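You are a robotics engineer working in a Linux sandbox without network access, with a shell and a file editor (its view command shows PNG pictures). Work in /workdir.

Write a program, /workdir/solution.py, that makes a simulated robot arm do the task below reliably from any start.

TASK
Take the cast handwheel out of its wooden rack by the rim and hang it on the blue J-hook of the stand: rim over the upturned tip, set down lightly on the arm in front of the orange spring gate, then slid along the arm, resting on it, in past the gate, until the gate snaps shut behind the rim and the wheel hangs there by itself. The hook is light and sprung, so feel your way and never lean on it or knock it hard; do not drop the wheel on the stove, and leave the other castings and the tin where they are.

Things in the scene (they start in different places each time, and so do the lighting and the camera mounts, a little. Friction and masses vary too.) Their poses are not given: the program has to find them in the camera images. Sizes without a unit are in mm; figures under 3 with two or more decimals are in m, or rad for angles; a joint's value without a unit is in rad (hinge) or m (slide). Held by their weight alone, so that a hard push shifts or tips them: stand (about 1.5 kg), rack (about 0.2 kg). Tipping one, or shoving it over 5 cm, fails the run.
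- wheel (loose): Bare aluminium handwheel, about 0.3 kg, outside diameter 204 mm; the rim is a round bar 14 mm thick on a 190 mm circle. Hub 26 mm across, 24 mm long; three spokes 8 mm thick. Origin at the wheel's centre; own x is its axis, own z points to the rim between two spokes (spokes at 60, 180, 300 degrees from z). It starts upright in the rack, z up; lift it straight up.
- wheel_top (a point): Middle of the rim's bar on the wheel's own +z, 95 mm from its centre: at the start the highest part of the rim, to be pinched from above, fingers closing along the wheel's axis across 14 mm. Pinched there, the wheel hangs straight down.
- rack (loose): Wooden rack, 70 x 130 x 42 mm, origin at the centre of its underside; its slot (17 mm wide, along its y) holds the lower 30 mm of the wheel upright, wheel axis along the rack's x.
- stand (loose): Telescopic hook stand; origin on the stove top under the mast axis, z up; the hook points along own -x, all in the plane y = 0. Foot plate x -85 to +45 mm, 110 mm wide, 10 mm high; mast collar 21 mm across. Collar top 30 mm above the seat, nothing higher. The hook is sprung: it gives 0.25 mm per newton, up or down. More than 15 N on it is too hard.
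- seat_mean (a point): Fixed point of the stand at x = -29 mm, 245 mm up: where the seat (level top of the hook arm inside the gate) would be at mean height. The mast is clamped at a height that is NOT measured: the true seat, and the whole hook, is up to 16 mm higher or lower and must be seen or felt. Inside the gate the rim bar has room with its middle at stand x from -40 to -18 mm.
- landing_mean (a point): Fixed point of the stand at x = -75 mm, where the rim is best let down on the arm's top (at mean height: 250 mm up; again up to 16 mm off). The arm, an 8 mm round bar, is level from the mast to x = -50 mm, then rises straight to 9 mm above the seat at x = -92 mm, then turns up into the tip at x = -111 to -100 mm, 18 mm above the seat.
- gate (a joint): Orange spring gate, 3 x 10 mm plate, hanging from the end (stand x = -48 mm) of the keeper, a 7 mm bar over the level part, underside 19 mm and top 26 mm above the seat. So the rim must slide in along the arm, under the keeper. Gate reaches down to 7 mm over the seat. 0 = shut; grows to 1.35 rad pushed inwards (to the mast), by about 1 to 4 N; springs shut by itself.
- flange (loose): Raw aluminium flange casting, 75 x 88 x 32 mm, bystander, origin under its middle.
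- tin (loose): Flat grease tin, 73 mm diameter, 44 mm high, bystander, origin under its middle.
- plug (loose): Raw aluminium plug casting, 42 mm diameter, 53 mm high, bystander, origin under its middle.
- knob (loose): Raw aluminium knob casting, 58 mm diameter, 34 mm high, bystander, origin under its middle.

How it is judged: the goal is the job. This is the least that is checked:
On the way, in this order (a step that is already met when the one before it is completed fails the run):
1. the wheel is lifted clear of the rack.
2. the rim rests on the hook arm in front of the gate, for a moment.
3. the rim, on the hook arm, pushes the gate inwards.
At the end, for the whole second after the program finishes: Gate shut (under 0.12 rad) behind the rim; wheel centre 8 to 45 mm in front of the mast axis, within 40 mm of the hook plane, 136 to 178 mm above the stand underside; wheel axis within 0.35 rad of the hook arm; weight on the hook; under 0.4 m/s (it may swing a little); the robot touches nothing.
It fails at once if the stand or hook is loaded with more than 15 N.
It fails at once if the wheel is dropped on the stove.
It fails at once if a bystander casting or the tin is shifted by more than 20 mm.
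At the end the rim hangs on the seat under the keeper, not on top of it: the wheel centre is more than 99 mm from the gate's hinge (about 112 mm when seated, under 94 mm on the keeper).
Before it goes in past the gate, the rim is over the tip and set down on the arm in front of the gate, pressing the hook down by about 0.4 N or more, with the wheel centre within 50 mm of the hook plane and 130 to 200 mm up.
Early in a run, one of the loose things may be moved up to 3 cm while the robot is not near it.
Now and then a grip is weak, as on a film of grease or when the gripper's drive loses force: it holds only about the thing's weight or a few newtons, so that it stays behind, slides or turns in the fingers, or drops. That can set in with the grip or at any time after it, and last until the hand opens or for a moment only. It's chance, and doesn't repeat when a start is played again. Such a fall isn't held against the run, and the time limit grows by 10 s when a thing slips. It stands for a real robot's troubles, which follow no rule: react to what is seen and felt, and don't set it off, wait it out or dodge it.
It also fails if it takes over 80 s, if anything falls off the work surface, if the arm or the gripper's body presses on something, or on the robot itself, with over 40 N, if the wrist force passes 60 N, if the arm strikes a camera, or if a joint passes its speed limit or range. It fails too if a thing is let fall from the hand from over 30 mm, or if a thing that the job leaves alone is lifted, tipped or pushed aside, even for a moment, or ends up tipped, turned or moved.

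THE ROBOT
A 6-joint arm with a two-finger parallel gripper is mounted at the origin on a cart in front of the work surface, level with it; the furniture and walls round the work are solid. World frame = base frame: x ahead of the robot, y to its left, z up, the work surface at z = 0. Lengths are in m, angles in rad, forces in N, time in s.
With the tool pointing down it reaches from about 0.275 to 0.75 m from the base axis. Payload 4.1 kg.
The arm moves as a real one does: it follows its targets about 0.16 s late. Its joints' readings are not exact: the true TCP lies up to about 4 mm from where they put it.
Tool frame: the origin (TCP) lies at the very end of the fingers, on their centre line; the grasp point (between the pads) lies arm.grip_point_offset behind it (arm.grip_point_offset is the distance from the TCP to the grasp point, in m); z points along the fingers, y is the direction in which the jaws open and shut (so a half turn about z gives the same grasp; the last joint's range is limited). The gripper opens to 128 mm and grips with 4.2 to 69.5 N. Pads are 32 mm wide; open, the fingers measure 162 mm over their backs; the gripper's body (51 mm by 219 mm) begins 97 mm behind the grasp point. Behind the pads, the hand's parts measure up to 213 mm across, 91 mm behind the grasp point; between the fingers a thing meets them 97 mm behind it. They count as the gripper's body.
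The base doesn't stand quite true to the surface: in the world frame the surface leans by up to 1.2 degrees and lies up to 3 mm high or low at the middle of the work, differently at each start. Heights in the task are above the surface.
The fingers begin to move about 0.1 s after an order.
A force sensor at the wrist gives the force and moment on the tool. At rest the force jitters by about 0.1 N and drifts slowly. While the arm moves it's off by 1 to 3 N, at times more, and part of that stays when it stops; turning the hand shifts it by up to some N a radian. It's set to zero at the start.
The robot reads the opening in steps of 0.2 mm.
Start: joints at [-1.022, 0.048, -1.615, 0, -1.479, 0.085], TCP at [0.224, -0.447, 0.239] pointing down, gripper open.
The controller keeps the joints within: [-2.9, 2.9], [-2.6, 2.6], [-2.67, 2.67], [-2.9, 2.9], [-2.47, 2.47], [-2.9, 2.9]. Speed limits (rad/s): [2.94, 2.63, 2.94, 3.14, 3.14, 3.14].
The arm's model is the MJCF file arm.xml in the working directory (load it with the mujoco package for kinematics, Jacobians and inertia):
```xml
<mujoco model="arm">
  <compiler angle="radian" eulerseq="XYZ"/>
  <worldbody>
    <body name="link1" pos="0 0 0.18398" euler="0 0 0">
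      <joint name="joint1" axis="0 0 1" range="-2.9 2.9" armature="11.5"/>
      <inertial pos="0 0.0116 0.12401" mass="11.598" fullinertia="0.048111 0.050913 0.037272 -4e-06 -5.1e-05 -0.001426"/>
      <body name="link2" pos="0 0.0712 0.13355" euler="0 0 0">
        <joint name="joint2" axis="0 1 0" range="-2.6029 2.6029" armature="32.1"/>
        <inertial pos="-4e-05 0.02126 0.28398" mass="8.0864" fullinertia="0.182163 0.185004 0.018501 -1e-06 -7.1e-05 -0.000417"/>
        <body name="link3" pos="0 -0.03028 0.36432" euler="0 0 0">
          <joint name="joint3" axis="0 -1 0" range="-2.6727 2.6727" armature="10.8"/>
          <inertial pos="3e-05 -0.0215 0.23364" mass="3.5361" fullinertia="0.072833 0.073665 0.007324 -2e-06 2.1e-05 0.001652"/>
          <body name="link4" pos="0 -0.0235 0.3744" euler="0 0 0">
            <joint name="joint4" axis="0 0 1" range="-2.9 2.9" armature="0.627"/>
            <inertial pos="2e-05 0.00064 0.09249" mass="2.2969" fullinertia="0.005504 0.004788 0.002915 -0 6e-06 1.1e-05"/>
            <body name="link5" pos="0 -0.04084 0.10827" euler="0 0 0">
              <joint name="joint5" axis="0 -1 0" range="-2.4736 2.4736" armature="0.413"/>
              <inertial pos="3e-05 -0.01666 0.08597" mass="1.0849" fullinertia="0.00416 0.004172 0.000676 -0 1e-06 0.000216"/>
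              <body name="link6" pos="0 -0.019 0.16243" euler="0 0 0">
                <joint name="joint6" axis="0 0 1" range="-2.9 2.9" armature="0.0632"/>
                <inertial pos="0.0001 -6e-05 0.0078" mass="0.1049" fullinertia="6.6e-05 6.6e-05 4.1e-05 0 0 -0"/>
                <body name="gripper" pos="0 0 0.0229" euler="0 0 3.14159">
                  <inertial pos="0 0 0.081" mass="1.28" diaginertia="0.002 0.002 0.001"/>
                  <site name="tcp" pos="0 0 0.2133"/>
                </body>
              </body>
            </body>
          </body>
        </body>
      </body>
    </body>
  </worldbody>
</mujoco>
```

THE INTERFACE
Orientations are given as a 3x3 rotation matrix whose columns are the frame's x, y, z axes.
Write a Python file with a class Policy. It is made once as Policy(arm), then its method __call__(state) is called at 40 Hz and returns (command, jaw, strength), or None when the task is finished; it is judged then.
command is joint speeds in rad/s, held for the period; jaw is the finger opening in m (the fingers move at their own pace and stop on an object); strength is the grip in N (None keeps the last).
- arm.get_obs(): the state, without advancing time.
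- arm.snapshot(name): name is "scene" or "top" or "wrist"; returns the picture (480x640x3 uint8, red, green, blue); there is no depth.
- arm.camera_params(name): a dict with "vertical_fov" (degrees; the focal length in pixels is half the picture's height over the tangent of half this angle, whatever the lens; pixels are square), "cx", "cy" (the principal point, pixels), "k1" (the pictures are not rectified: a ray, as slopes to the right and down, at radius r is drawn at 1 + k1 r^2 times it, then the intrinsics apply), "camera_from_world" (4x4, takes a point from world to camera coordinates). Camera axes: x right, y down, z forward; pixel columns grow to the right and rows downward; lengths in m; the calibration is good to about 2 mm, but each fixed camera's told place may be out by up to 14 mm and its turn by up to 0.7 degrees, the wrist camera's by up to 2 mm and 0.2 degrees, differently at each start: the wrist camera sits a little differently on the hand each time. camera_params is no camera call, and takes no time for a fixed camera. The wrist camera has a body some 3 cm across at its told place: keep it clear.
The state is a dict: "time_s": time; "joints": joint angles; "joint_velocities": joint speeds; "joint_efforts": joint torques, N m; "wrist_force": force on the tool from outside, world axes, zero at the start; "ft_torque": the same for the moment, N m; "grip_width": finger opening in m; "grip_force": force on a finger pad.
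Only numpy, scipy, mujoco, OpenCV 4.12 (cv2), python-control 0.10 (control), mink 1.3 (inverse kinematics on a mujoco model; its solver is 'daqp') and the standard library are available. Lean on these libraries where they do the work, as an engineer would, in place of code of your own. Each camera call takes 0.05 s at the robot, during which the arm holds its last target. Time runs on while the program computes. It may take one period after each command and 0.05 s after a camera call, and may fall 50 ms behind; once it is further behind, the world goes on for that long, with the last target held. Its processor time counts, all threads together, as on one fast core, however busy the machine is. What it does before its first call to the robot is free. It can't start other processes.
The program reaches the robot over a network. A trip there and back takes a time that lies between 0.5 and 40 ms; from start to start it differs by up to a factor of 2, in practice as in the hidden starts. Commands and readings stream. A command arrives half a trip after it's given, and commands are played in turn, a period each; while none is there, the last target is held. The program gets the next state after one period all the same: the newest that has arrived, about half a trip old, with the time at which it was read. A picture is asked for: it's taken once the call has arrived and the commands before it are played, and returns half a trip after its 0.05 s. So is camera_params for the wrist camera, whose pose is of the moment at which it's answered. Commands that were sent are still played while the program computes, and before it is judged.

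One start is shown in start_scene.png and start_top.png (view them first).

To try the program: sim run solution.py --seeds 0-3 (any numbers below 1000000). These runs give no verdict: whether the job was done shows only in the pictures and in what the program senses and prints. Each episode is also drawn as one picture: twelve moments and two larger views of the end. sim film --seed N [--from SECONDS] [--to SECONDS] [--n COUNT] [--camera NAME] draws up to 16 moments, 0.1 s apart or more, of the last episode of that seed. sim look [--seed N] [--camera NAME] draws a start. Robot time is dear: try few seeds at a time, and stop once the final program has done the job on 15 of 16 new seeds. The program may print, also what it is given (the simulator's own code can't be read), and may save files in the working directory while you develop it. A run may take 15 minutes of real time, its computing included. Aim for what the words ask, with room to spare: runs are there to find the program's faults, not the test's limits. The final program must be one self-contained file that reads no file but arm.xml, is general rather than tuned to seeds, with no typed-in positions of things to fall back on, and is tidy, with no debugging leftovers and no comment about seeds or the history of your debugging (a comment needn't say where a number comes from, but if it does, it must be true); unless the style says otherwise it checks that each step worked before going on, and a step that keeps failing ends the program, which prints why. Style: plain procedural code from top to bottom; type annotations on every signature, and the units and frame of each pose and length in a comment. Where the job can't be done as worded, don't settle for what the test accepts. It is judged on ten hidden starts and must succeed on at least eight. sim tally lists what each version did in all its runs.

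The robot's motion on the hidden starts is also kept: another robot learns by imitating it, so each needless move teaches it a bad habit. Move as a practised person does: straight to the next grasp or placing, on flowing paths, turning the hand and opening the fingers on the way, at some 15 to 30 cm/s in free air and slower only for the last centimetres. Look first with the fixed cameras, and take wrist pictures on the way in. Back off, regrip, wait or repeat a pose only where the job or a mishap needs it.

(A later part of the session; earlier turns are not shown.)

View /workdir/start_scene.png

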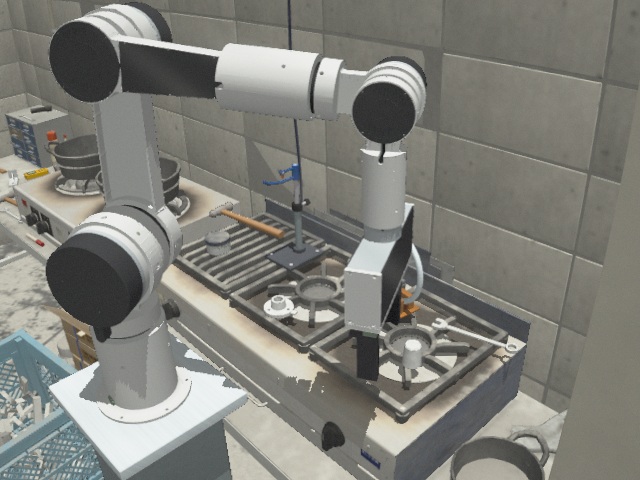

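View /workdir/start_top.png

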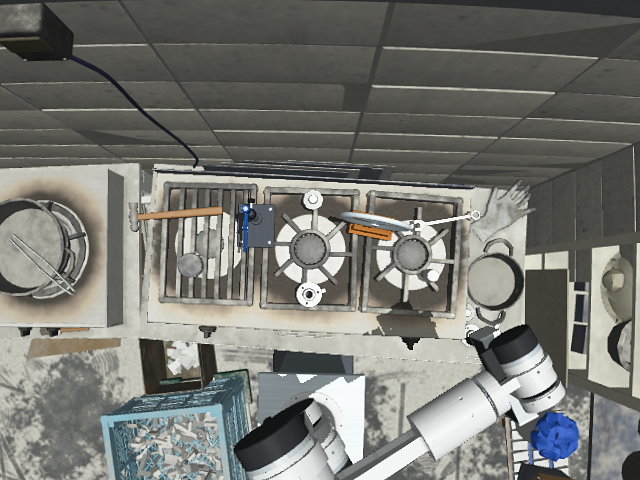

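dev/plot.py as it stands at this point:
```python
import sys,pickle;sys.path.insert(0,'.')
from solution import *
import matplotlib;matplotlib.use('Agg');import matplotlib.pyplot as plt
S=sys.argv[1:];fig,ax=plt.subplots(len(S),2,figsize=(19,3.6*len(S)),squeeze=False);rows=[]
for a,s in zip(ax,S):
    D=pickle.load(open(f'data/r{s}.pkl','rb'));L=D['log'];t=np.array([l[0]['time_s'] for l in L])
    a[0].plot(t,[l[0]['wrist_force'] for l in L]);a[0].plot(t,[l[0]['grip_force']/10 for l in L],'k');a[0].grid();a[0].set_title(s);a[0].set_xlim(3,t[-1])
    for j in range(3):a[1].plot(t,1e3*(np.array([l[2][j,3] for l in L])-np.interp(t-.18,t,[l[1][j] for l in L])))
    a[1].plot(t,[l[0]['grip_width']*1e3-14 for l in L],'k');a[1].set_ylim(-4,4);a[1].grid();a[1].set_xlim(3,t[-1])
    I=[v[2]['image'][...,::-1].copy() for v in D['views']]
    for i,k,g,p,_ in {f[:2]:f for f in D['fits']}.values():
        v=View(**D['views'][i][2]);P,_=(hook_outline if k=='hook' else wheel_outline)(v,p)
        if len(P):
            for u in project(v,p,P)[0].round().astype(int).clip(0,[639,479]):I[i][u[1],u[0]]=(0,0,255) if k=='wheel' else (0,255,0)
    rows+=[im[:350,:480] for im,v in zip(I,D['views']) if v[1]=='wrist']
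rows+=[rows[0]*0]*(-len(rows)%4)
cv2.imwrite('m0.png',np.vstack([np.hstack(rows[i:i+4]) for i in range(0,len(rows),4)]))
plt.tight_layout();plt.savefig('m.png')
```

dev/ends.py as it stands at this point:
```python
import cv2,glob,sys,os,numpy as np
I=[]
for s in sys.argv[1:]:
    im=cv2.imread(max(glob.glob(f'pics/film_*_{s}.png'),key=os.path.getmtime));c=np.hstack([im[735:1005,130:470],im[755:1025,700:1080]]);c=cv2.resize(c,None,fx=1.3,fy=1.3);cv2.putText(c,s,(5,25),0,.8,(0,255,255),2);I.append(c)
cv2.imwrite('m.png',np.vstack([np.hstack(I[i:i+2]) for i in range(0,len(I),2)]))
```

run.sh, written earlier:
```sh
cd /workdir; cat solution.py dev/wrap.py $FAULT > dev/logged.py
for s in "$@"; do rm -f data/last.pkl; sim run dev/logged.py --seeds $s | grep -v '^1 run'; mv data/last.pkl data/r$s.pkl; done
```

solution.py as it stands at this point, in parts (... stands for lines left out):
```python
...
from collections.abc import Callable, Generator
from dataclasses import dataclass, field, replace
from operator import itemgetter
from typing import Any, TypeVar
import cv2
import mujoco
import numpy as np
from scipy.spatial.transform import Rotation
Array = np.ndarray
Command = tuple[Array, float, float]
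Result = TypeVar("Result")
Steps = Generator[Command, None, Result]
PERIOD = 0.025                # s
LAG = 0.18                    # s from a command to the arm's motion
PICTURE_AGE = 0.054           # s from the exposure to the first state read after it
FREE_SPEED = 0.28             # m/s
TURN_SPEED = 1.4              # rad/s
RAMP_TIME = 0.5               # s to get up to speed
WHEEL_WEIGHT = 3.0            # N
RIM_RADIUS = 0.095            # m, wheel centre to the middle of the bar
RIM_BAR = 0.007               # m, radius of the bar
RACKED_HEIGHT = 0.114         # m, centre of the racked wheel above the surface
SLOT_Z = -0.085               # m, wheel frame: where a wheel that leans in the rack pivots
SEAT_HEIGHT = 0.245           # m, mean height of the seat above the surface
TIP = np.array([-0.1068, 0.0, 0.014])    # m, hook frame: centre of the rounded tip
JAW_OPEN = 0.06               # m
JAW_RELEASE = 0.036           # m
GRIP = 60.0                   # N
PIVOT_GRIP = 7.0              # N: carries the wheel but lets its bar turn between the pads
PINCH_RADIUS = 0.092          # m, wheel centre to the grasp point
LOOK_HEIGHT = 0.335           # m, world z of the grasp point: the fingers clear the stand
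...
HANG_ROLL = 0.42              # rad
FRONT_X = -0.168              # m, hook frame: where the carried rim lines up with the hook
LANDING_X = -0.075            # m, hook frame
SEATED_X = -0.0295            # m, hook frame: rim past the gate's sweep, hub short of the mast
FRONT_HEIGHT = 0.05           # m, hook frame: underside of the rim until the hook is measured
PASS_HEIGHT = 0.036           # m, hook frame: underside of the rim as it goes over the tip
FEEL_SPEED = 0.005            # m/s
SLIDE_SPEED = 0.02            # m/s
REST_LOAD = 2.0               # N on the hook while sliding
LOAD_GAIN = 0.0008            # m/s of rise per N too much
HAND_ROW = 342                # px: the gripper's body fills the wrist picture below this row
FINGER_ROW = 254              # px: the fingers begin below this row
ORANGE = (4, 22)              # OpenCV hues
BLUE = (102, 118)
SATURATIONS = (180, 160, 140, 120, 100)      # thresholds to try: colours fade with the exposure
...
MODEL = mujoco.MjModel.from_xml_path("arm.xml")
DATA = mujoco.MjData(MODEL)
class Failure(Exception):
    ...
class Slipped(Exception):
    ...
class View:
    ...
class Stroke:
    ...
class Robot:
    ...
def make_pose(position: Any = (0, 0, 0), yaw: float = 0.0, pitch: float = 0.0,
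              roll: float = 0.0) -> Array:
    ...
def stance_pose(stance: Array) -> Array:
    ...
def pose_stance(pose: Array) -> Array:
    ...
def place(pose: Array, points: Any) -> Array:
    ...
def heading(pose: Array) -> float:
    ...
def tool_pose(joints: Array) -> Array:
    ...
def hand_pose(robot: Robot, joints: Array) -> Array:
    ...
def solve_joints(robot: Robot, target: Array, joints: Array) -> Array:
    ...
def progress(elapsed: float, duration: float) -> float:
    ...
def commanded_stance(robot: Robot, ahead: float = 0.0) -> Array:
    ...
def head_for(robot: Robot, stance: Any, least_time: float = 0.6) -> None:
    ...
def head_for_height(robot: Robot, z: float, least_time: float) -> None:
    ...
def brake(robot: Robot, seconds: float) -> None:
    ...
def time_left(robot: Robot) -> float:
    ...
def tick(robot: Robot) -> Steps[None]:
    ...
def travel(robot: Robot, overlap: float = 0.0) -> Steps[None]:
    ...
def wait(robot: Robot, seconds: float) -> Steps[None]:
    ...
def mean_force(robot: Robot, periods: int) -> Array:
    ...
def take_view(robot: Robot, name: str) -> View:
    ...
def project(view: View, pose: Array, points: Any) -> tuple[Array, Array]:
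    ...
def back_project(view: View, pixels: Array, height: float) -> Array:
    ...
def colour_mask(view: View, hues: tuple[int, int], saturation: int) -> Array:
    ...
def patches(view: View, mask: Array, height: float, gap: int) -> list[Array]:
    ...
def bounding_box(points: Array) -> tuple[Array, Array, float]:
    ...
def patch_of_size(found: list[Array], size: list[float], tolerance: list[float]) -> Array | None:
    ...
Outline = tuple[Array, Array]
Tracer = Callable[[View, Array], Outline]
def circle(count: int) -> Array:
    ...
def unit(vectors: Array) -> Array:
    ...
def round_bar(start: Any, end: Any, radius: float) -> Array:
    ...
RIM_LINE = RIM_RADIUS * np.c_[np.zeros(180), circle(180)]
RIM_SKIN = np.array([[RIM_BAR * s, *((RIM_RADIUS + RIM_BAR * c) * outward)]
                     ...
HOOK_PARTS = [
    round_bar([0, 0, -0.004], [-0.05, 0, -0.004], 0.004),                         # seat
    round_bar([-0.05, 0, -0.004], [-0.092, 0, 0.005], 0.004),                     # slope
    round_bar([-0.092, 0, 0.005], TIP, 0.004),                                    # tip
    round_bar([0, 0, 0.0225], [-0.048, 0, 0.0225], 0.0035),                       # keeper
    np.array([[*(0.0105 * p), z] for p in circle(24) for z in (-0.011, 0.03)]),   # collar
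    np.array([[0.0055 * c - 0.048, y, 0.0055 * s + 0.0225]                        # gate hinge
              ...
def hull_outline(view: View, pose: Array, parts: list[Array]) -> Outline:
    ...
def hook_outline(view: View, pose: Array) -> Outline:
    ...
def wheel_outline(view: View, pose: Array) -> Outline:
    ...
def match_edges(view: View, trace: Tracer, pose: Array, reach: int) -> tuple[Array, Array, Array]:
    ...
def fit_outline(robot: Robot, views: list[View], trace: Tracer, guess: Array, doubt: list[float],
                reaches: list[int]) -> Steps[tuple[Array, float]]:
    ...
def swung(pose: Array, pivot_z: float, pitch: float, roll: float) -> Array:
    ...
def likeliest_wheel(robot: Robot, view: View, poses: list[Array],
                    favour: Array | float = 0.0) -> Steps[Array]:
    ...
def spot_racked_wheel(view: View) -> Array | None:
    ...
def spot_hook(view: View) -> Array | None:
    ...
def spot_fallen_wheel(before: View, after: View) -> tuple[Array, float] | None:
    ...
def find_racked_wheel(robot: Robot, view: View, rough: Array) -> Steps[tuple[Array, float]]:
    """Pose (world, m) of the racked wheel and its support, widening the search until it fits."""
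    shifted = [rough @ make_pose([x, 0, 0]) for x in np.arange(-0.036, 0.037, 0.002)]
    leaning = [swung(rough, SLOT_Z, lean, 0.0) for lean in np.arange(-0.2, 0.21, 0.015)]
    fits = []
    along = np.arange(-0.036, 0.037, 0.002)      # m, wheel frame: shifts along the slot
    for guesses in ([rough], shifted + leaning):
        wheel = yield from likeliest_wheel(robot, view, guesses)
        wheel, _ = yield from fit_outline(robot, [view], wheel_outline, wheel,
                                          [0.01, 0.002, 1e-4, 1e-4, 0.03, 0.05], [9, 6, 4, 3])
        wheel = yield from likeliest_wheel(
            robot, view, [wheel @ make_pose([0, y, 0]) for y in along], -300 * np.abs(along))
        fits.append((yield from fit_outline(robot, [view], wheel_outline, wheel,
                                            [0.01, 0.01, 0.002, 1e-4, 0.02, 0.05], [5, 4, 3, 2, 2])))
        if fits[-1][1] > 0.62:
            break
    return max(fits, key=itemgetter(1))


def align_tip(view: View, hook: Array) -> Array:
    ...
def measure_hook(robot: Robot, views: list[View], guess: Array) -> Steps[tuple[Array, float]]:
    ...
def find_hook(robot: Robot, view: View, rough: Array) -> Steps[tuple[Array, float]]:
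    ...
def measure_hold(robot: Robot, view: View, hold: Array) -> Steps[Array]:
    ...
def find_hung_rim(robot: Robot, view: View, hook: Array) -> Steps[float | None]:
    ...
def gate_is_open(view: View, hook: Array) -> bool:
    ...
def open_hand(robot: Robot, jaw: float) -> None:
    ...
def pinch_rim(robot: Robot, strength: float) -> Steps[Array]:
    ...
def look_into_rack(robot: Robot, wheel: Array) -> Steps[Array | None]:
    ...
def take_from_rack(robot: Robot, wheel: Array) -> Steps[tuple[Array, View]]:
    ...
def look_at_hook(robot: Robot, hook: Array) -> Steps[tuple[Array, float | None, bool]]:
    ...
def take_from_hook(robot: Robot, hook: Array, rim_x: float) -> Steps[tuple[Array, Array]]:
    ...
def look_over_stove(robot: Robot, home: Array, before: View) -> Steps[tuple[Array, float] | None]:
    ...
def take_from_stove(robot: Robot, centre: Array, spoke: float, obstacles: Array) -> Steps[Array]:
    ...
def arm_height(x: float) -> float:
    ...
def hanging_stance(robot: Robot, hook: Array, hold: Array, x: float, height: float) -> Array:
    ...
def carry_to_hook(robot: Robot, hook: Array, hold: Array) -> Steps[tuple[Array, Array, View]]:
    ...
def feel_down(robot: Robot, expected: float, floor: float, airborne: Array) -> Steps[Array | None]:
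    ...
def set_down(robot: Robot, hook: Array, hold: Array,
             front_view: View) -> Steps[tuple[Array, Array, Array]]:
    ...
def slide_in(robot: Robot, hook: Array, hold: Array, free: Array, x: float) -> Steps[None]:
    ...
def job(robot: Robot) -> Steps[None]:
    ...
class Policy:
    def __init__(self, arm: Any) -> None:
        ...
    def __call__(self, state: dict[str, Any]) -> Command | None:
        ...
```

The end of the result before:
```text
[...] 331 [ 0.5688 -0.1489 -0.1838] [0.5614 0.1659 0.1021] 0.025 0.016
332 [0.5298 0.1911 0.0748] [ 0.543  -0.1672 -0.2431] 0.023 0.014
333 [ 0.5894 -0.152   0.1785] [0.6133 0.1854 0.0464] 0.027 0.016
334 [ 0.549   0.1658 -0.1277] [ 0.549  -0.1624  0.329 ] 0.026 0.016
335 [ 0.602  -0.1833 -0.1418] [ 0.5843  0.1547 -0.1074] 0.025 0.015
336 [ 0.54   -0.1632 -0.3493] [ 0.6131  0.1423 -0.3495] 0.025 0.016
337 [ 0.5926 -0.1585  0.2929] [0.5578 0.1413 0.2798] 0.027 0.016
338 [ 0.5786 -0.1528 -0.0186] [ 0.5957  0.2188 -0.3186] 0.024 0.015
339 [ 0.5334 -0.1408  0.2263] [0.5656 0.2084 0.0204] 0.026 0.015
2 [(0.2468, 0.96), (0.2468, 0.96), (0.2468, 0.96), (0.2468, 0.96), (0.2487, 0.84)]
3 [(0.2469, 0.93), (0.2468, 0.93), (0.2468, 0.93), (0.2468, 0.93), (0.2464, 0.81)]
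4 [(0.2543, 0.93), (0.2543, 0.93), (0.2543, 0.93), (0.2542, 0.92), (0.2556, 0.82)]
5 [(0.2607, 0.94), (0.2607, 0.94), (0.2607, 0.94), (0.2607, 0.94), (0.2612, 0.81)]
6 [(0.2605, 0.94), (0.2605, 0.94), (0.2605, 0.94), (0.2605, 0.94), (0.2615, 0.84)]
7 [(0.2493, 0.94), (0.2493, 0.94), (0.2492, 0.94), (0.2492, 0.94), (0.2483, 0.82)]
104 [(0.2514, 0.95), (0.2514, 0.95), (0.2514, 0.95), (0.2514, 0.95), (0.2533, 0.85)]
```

```bash
cd /workdir; cat dev/ed.py - > dev/edit10.py <<'E'
rep('''    along = np.arange(-0.036, 0.037, 0.002)      # m, wheel frame: shifts along the slot
    for guesses in ([rough], shifted + leaning):
''','''    for guesses, span in (([rough], 0.008), (shifted + leaning, 0.03)):
        along = np.arange(-span, span + 0.001, 0.002)      # m, wheel frame: shifts along the slot
''')
rep('-300 * np.abs','-800 * np.abs')
E
python dev/edit10.py; awk 'length>100{print FNR": "length}' solution.py; FAULT=dev/fC.py bash dev/run.sh 3 | grep -v ' wheel \['; python dev/plot.py 3 104
```

View /workdir/m.png

```text
532: 101
seed 3: ran (19.43 s)
  peaks (forces smoothed over 0.04 s; joint_speed as a share of its limit): {'wrist_N': 4.09, 'joint_speed': 0.34}
  printed:
    6.74 hook [0.5828 0.1361 0.2468] [-0.227 -0.003  0.004] d [ 1.6  0.4 -6.2] 0.93
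    HOLD [ 0.      0.0003 -0.0929] -> [-0.0001 -0.001  -0.0929 -0.0022 -0.002  -0.015 ]
    8.2 hook [0.5816 0.1358 0.248 ] [-0.226 -0.001  0.007] d [-1.2 -0.3  1.3] 0.81
    HOLD [-0.0001 -0.001  -0.0929] -> [-0.0002 -0.0001 -0.0929 -0.0034 -0.0032  0.    ]
    At 9.1 s the rim slid out of the fingers.
    10.25 hook [0.5813 0.1356 0.2454] [-0.227 -0.001  0.005] d [-1.4 -0.5 -1.4] 0.87
    GATE open False
    END rim x -0.05702929284166973 hook moved [-1.4 -0.5 -1.4]
    TOUCH 14.55 [18.2 -4.2 -2.7] [-0.68 -0.05 -3.34]
    GATE open False
    17.88 hook [0.5809 0.1355 0.2455] [-0.226 -0.001  0.004] d [-0.4 -0.   0.1] 0.78
    GATE open False
    END rim x -0.029900917220969186 hook moved [-0.4 -0.   0.1]
    The wheel hangs 30 mm from the mast axis, with the gate shut behind it.
seed 3 drawn, picture: /workdir/pics/film_27_3.png
```

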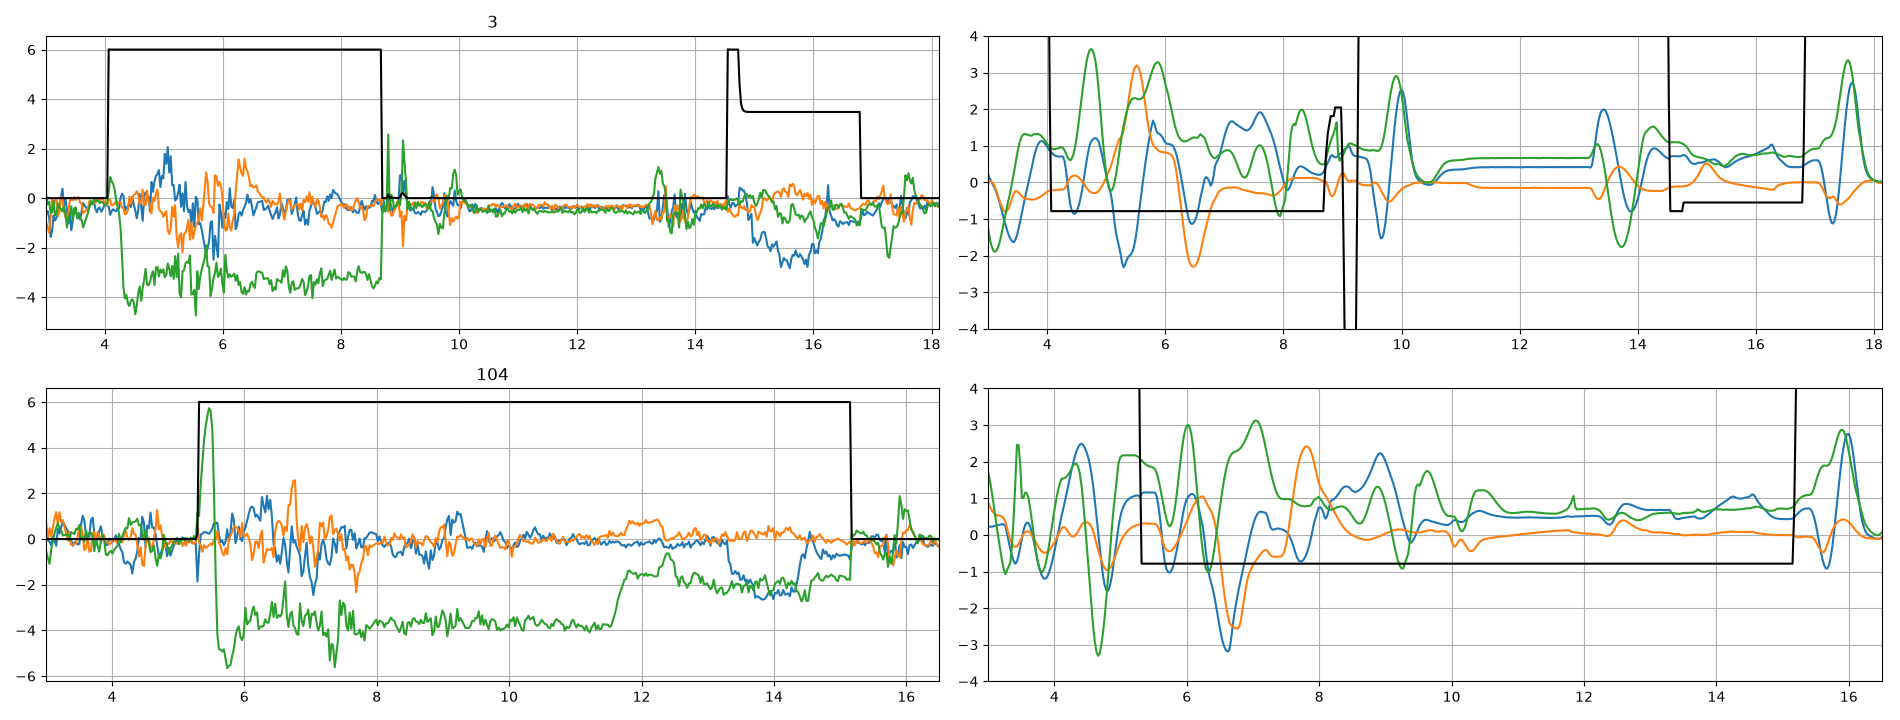

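```bash
cd /workdir; sed -n 532p solution.py; cat dev/ed.py - > dev/edit11.py <<'E'
rep('''        wheel = yield from likeliest_wheel(
            robot, view, [wheel @ make_pose([0, y, 0]) for y in along], -800 * np.abs(along))
        fits.append((yield from fit_outline(robot, [view], wheel_outline, wheel,
                                            [0.01, 0.01, 0.002, 1e-4, 0.02, 0.05], [5, 4''','''        wheel = yield from likeliest_wheel(
            robot, view, [wheel @ make_pose([0, y, 0]) for y in along], -800 * np.abs(along))
        fits.append((yield from fit_outline(robot, [view], wheel_outline, wheel,
                                            [0.01, 0.01, 0.002, 1e-4, 0.02, 0.05],
                                            [5, 4''')
E
python dev/edit11.py; md5sum solution.py; sim run solution.py --seeds 500-503 | grep -v drawn;  sim run solution.py --seeds 504-507 | grep -v drawn; python dev/ends.py $(seq 500 507)
```

View /workdir/m.png

```text
                                            [0.01, 0.01, 0.002, 1e-4, 0.02, 0.05], [5, 4, 3, 2, 2])))
65fa9087bd13508b7f87e92c60f06705  solution.py
seed 500: ran (16.48 s)
  peaks (forces smoothed over 0.04 s; joint_speed as a share of its limit): {'wrist_N': 5.09, 'joint_speed': 0.27}
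  printed:
    The wheel hangs 29 mm from the mast axis, with the gate shut behind it.
seed 501: ran (17.12 s, 0.05 s of it while the program computed)
  peaks (forces smoothed over 0.04 s; joint_speed as a share of its limit): {'wrist_N': 4.48, 'joint_speed': 0.34}
  printed:
    The wheel hangs 29 mm from the mast axis, with the gate shut behind it.
seed 502: ran (15.87 s)
  peaks (forces smoothed over 0.04 s; joint_speed as a share of its limit): {'wrist_N': 4.93, 'joint_speed': 0.38}
  printed:
    The wheel hangs 28 mm from the mast axis, with the gate shut behind it.
seed 503: ran (17.51 s)
  peaks (forces smoothed over 0.04 s; joint_speed as a share of its limit): {'wrist_N': 4.67, 'joint_speed': 0.34}
  printed:
    The wheel hangs 29 mm from the mast axis, with the gate shut behind it.
4 run
seed 504: ran (17.34 s)
  peaks (forces smoothed over 0.04 s; joint_speed as a share of its limit): {'wrist_N': 4.69, 'joint_speed': 0.43}
  printed:
    The wheel hangs 30 mm from the mast axis, with the gate shut behind it.
seed 505: ran (17.7 s)
  peaks (forces smoothed over 0.04 s; joint_speed as a share of its limit): {'wrist_N': 4.88, 'joint_speed': 0.35}
  printed:
    The wheel hangs 29 mm from the mast axis, with the gate shut behind it.
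seed 506: ran (18.77 s)
  peaks (forces smoothed over 0.04 s; joint_speed as a share of its limit): {'wrist_N': 4.47, 'joint_speed': 0.29}
  printed:
    The wheel hangs 30 mm from the mast axis, with the gate shut behind it.
seed 507: ran (16.85 s)
  peaks (forces smoothed over 0.04 s; joint_speed as a share of its limit): {'wrist_N': 3.81, 'joint_speed': 0.27}
  printed:
    The wheel hangs 29 mm from the mast axis, with the gate shut behind it.
4 run
```

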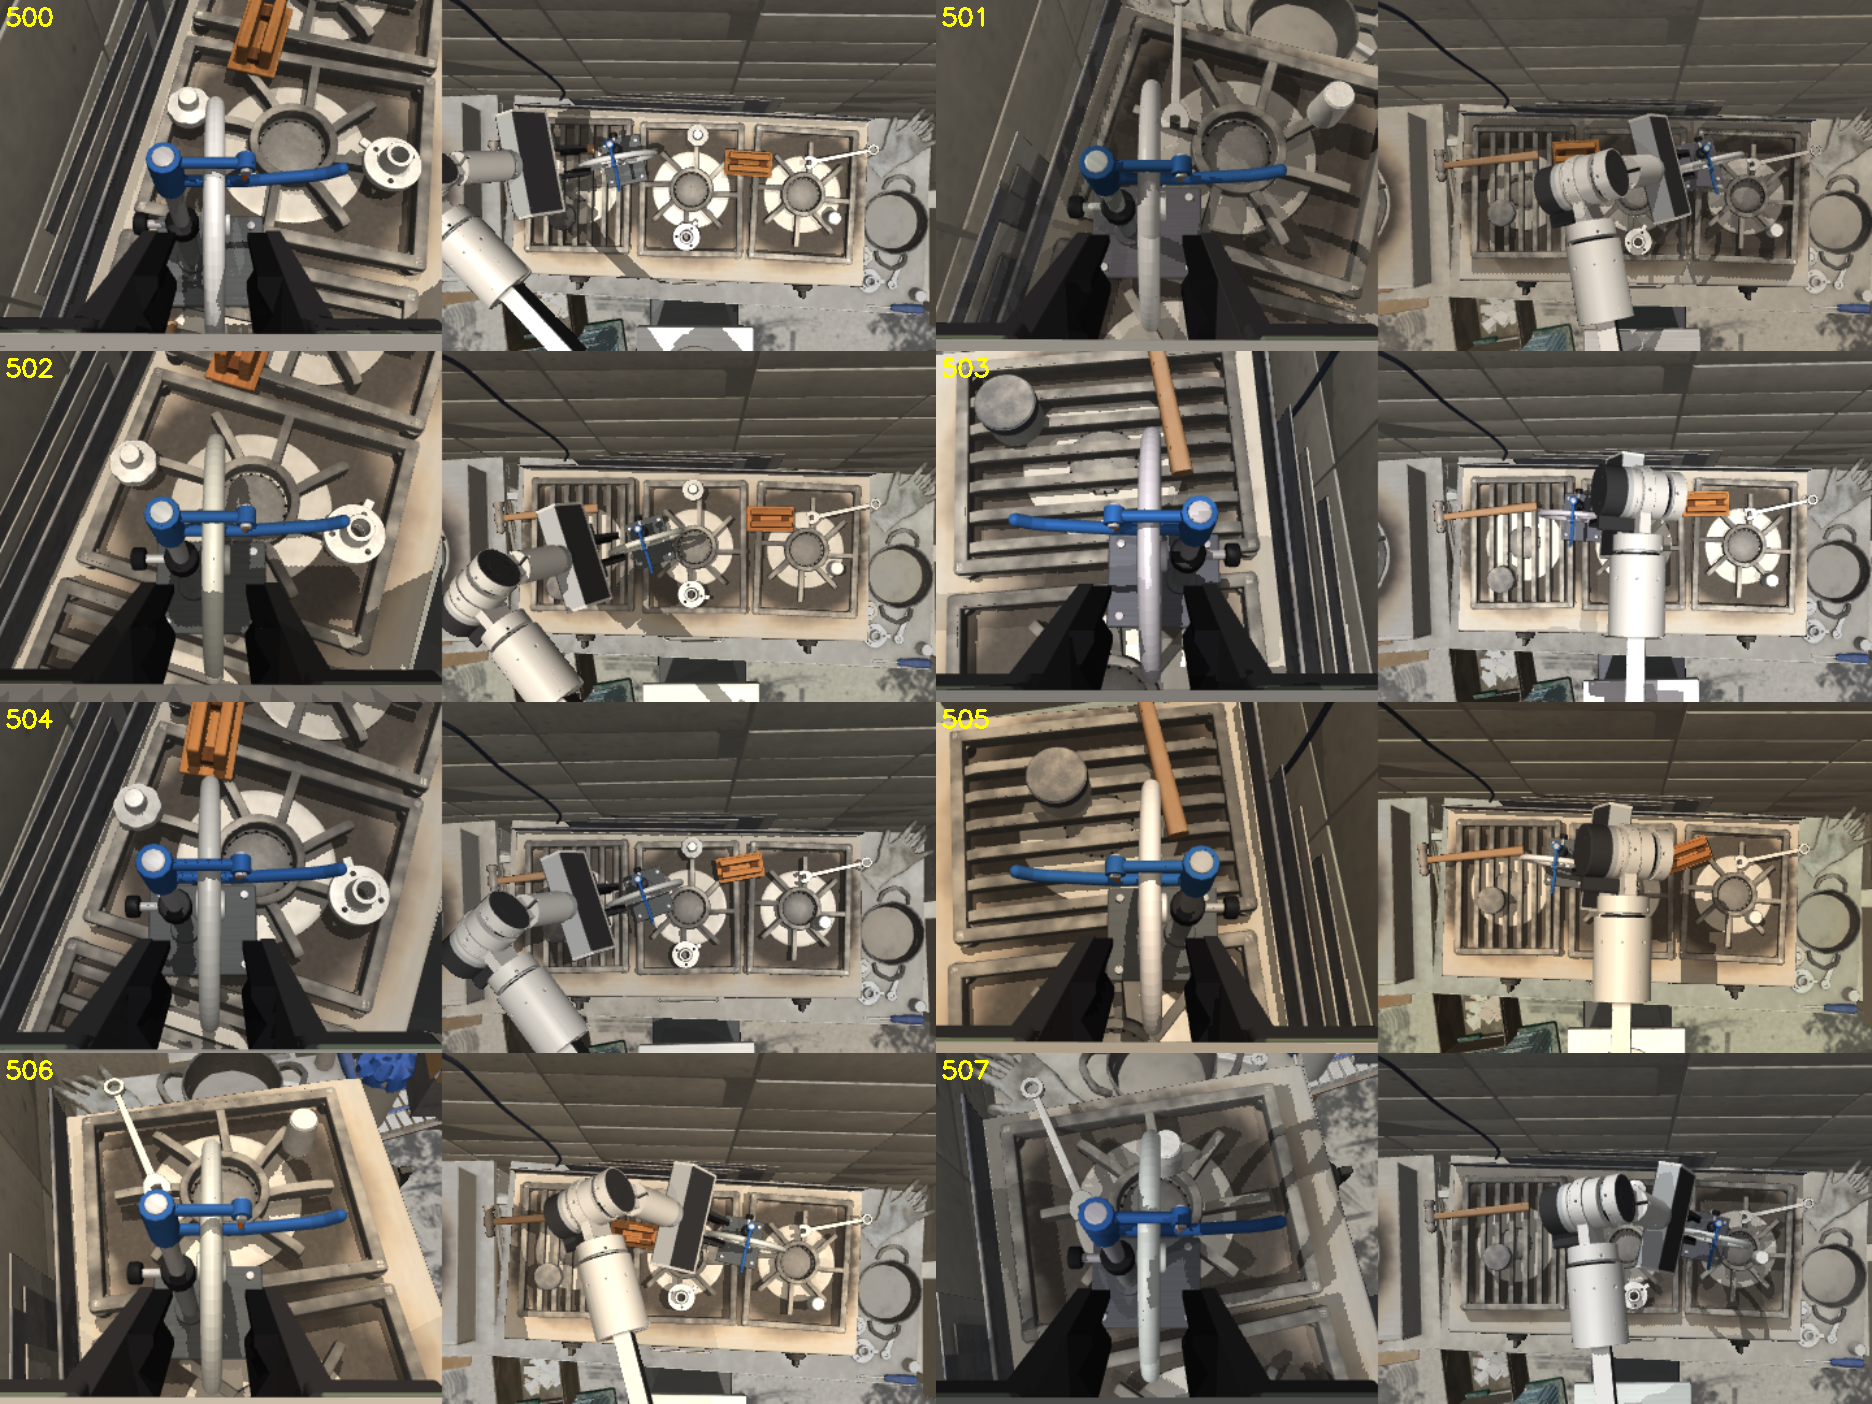

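```bash
cd /workdir; sim run solution.py --seeds 508-511 | grep -v drawn;  sim run solution.py --seeds 512-515 | grep -v drawn; python dev/ends.py $(seq 508 515)
a=$(sim film --seed 500 --from 4.3 --to 14 --n 8 --camera wrist|awk '{print $2}'); b=$(sim film --seed 506 --from 5.3 --to 16 --n 8 --camera wrist|awk '{print $2}'); c=$(sim film --seed 500 --from 15.3 --to 16 --n 8 --camera wrist|awk '{print $2}'); d=$(sim film --seed 506 --from 17.6 --to 18.3 --n 8 --camera wrist|awk '{print $2}')
python -c "
import cv2,numpy as np
r=cv2.imread;cv2.imwrite('m1.png',np.vstack([r('$a'),r('$c'),r('$b'),r('$d')]))"; md5sum solution.py; sim tally
```

View /workdir/m.png

View /workdir/m1.png

```text
seed 508: ran (16.35 s)
  peaks (forces smoothed over 0.04 s; joint_speed as a share of its limit): {'wrist_N': 4.76, 'joint_speed': 0.31}
  printed:
    The wheel hangs 29 mm from the mast axis, with the gate shut behind it.
seed 509: ran (16.38 s)
  peaks (forces smoothed over 0.04 s; joint_speed as a share of its limit): {'wrist_N': 4.09, 'joint_speed': 0.34}
  printed:
    The wheel hangs 30 mm from the mast axis, with the gate shut behind it.
seed 510: ran (17.56 s)
  peaks (forces smoothed over 0.04 s; joint_speed as a share of its limit): {'wrist_N': 4.88, 'joint_speed': 0.31}
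  printed:
    The wheel hangs 29 mm from the mast axis, with the gate shut behind it.
seed 511: ran (16.92 s)
  peaks (forces smoothed over 0.04 s; joint_speed as a share of its limit): {'wrist_N': 4.54, 'joint_speed': 0.27}
  printed:
    The wheel hangs 28 mm from the mast axis, with the gate shut behind it.
4 run
seed 512: ran (17.4 s)
  peaks (forces smoothed over 0.04 s; joint_speed as a share of its limit): {'wrist_N': 4.44, 'joint_speed': 0.3}
  printed:
    The wheel hangs 28 mm from the mast axis, with the gate shut behind it.
seed 513: ran (18.28 s)
  peaks (forces smoothed over 0.04 s; joint_speed as a share of its limit): {'wrist_N': 4.35, 'joint_speed': 0.32}
  printed:
    The wheel hangs 29 mm from the mast axis, with the gate shut behind it.
seed 514: ran (18.03 s)
  peaks (forces smoothed over 0.04 s; joint_speed as a share of its limit): {'wrist_N': 4.3, 'joint_speed': 0.27}
  printed:
    The wheel hangs 29 mm from the mast axis, with the gate shut behind it.
seed 515: ran (16.68 s)
  peaks (forces smoothed over 0.04 s; joint_speed as a share of its limit): {'wrist_N': 4.42, 'joint_speed': 0.35}
  printed:
    The wheel hangs 29 mm from the mast axis, with the gate shut behind it.
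4 run
65fa9087bd13508b7f87e92c60f06705  solution.py
versions 1-5: 8 runs
version 6, dev/logged.py: 1 runs, on seeds 6; peak wrist force 4 N, highest fall 0 mm, largest shift of a thing to be left alone 0 mm
version 7, dev/logged.py: 1 runs, on seeds 7; peak wrist force 4 N, highest fall 52 mm, largest shift of a thing to be left alone 129 mm
version 8, dev/logged.py: 1 runs, on seeds 5; peak wrist force 4 N, highest fall 4 mm, largest shift of a thing to be left alone 0 mm
version 9, dev/logged.py: 1 runs, on seeds 5; peak wrist force 12 N, highest fall 0 mm, largest shift of a thing to be left alone 0 mm
version 10, dev/logged.py: 1 runs, on seeds 3; peak wrist force 4 N, highest fall 11 mm, largest shift of a thing to be left alone 0 mm
version 11, dev/logged.py: 1 runs, on seeds 8; peak wrist force 4 N, highest fall 638 mm, largest shift of a thing to be left alone 0 mm
version 12, dev/logged.py: 2 runs, on seeds 3,5; peak wrist force 5 N, highest fall 11 mm, largest shift of a thing to be left alone 0 mm
version 13, dev/logged.py: 1 runs, on seeds 3; peak wrist force 14 N, highest fall 68 mm, largest shift of a thing to be left alone 0 mm
version 14, solution.py: 8 runs, on seeds 100-107; peak wrist force 5 N, highest fall 0 mm, largest shift of a thing to be left alone 0 mm
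version 15, dev/logged.py: 1 runs, on seeds 104; peak wrist force 5 N, highest fall 0 mm, largest shift of a thing to be left alone 0 mm
version 16, dev/logged.py: 1 runs, on seeds 3; peak wrist force 4 N, highest fall 11 mm, largest shift of a thing to be left alone 0 mm
version 17, solution.py as it stands: 16 runs, on seeds 500-515; peak wrist force 5 N, highest fall 0 mm, largest shift of a thing to be left alone 0 mm
```

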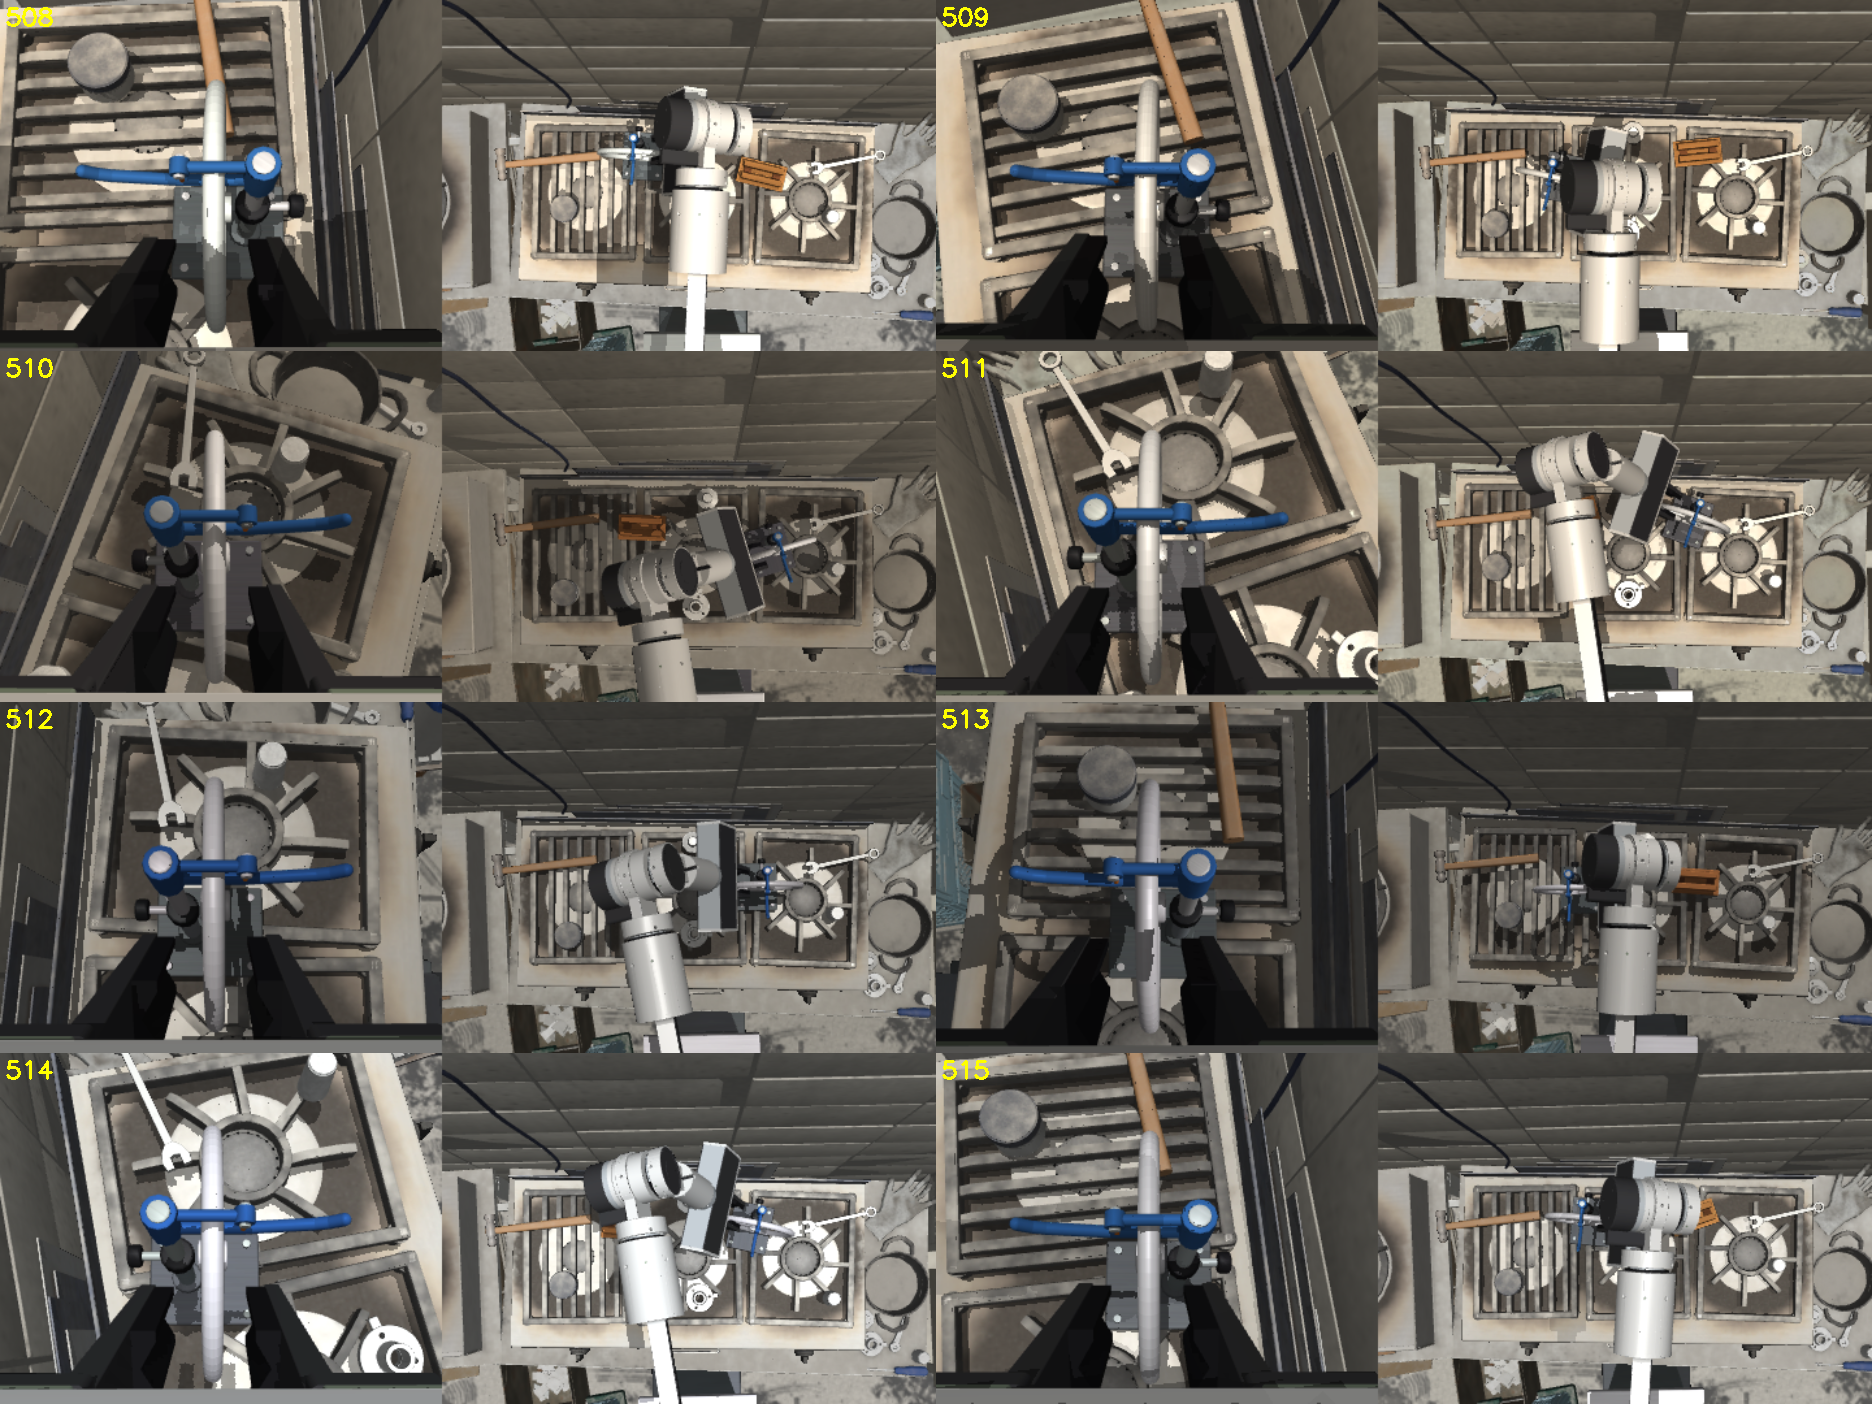

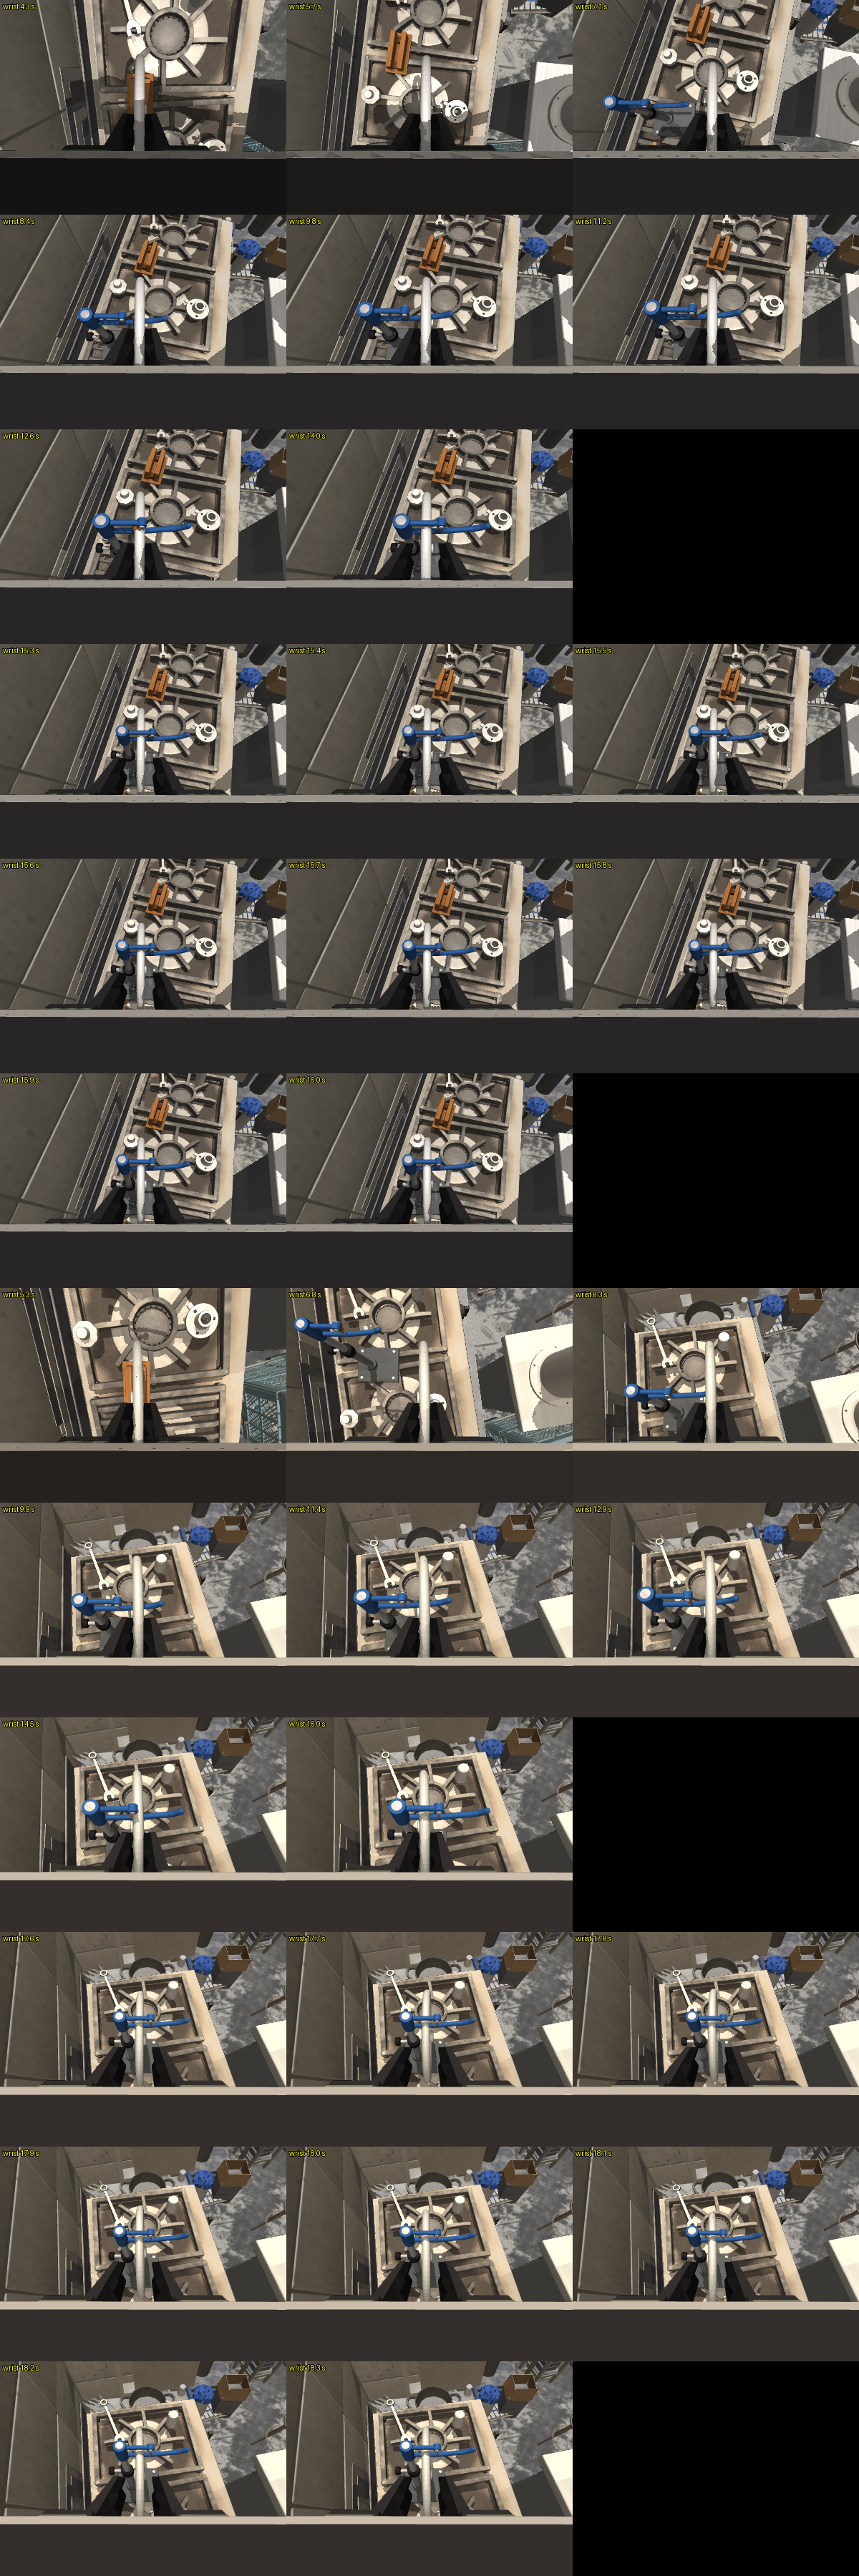

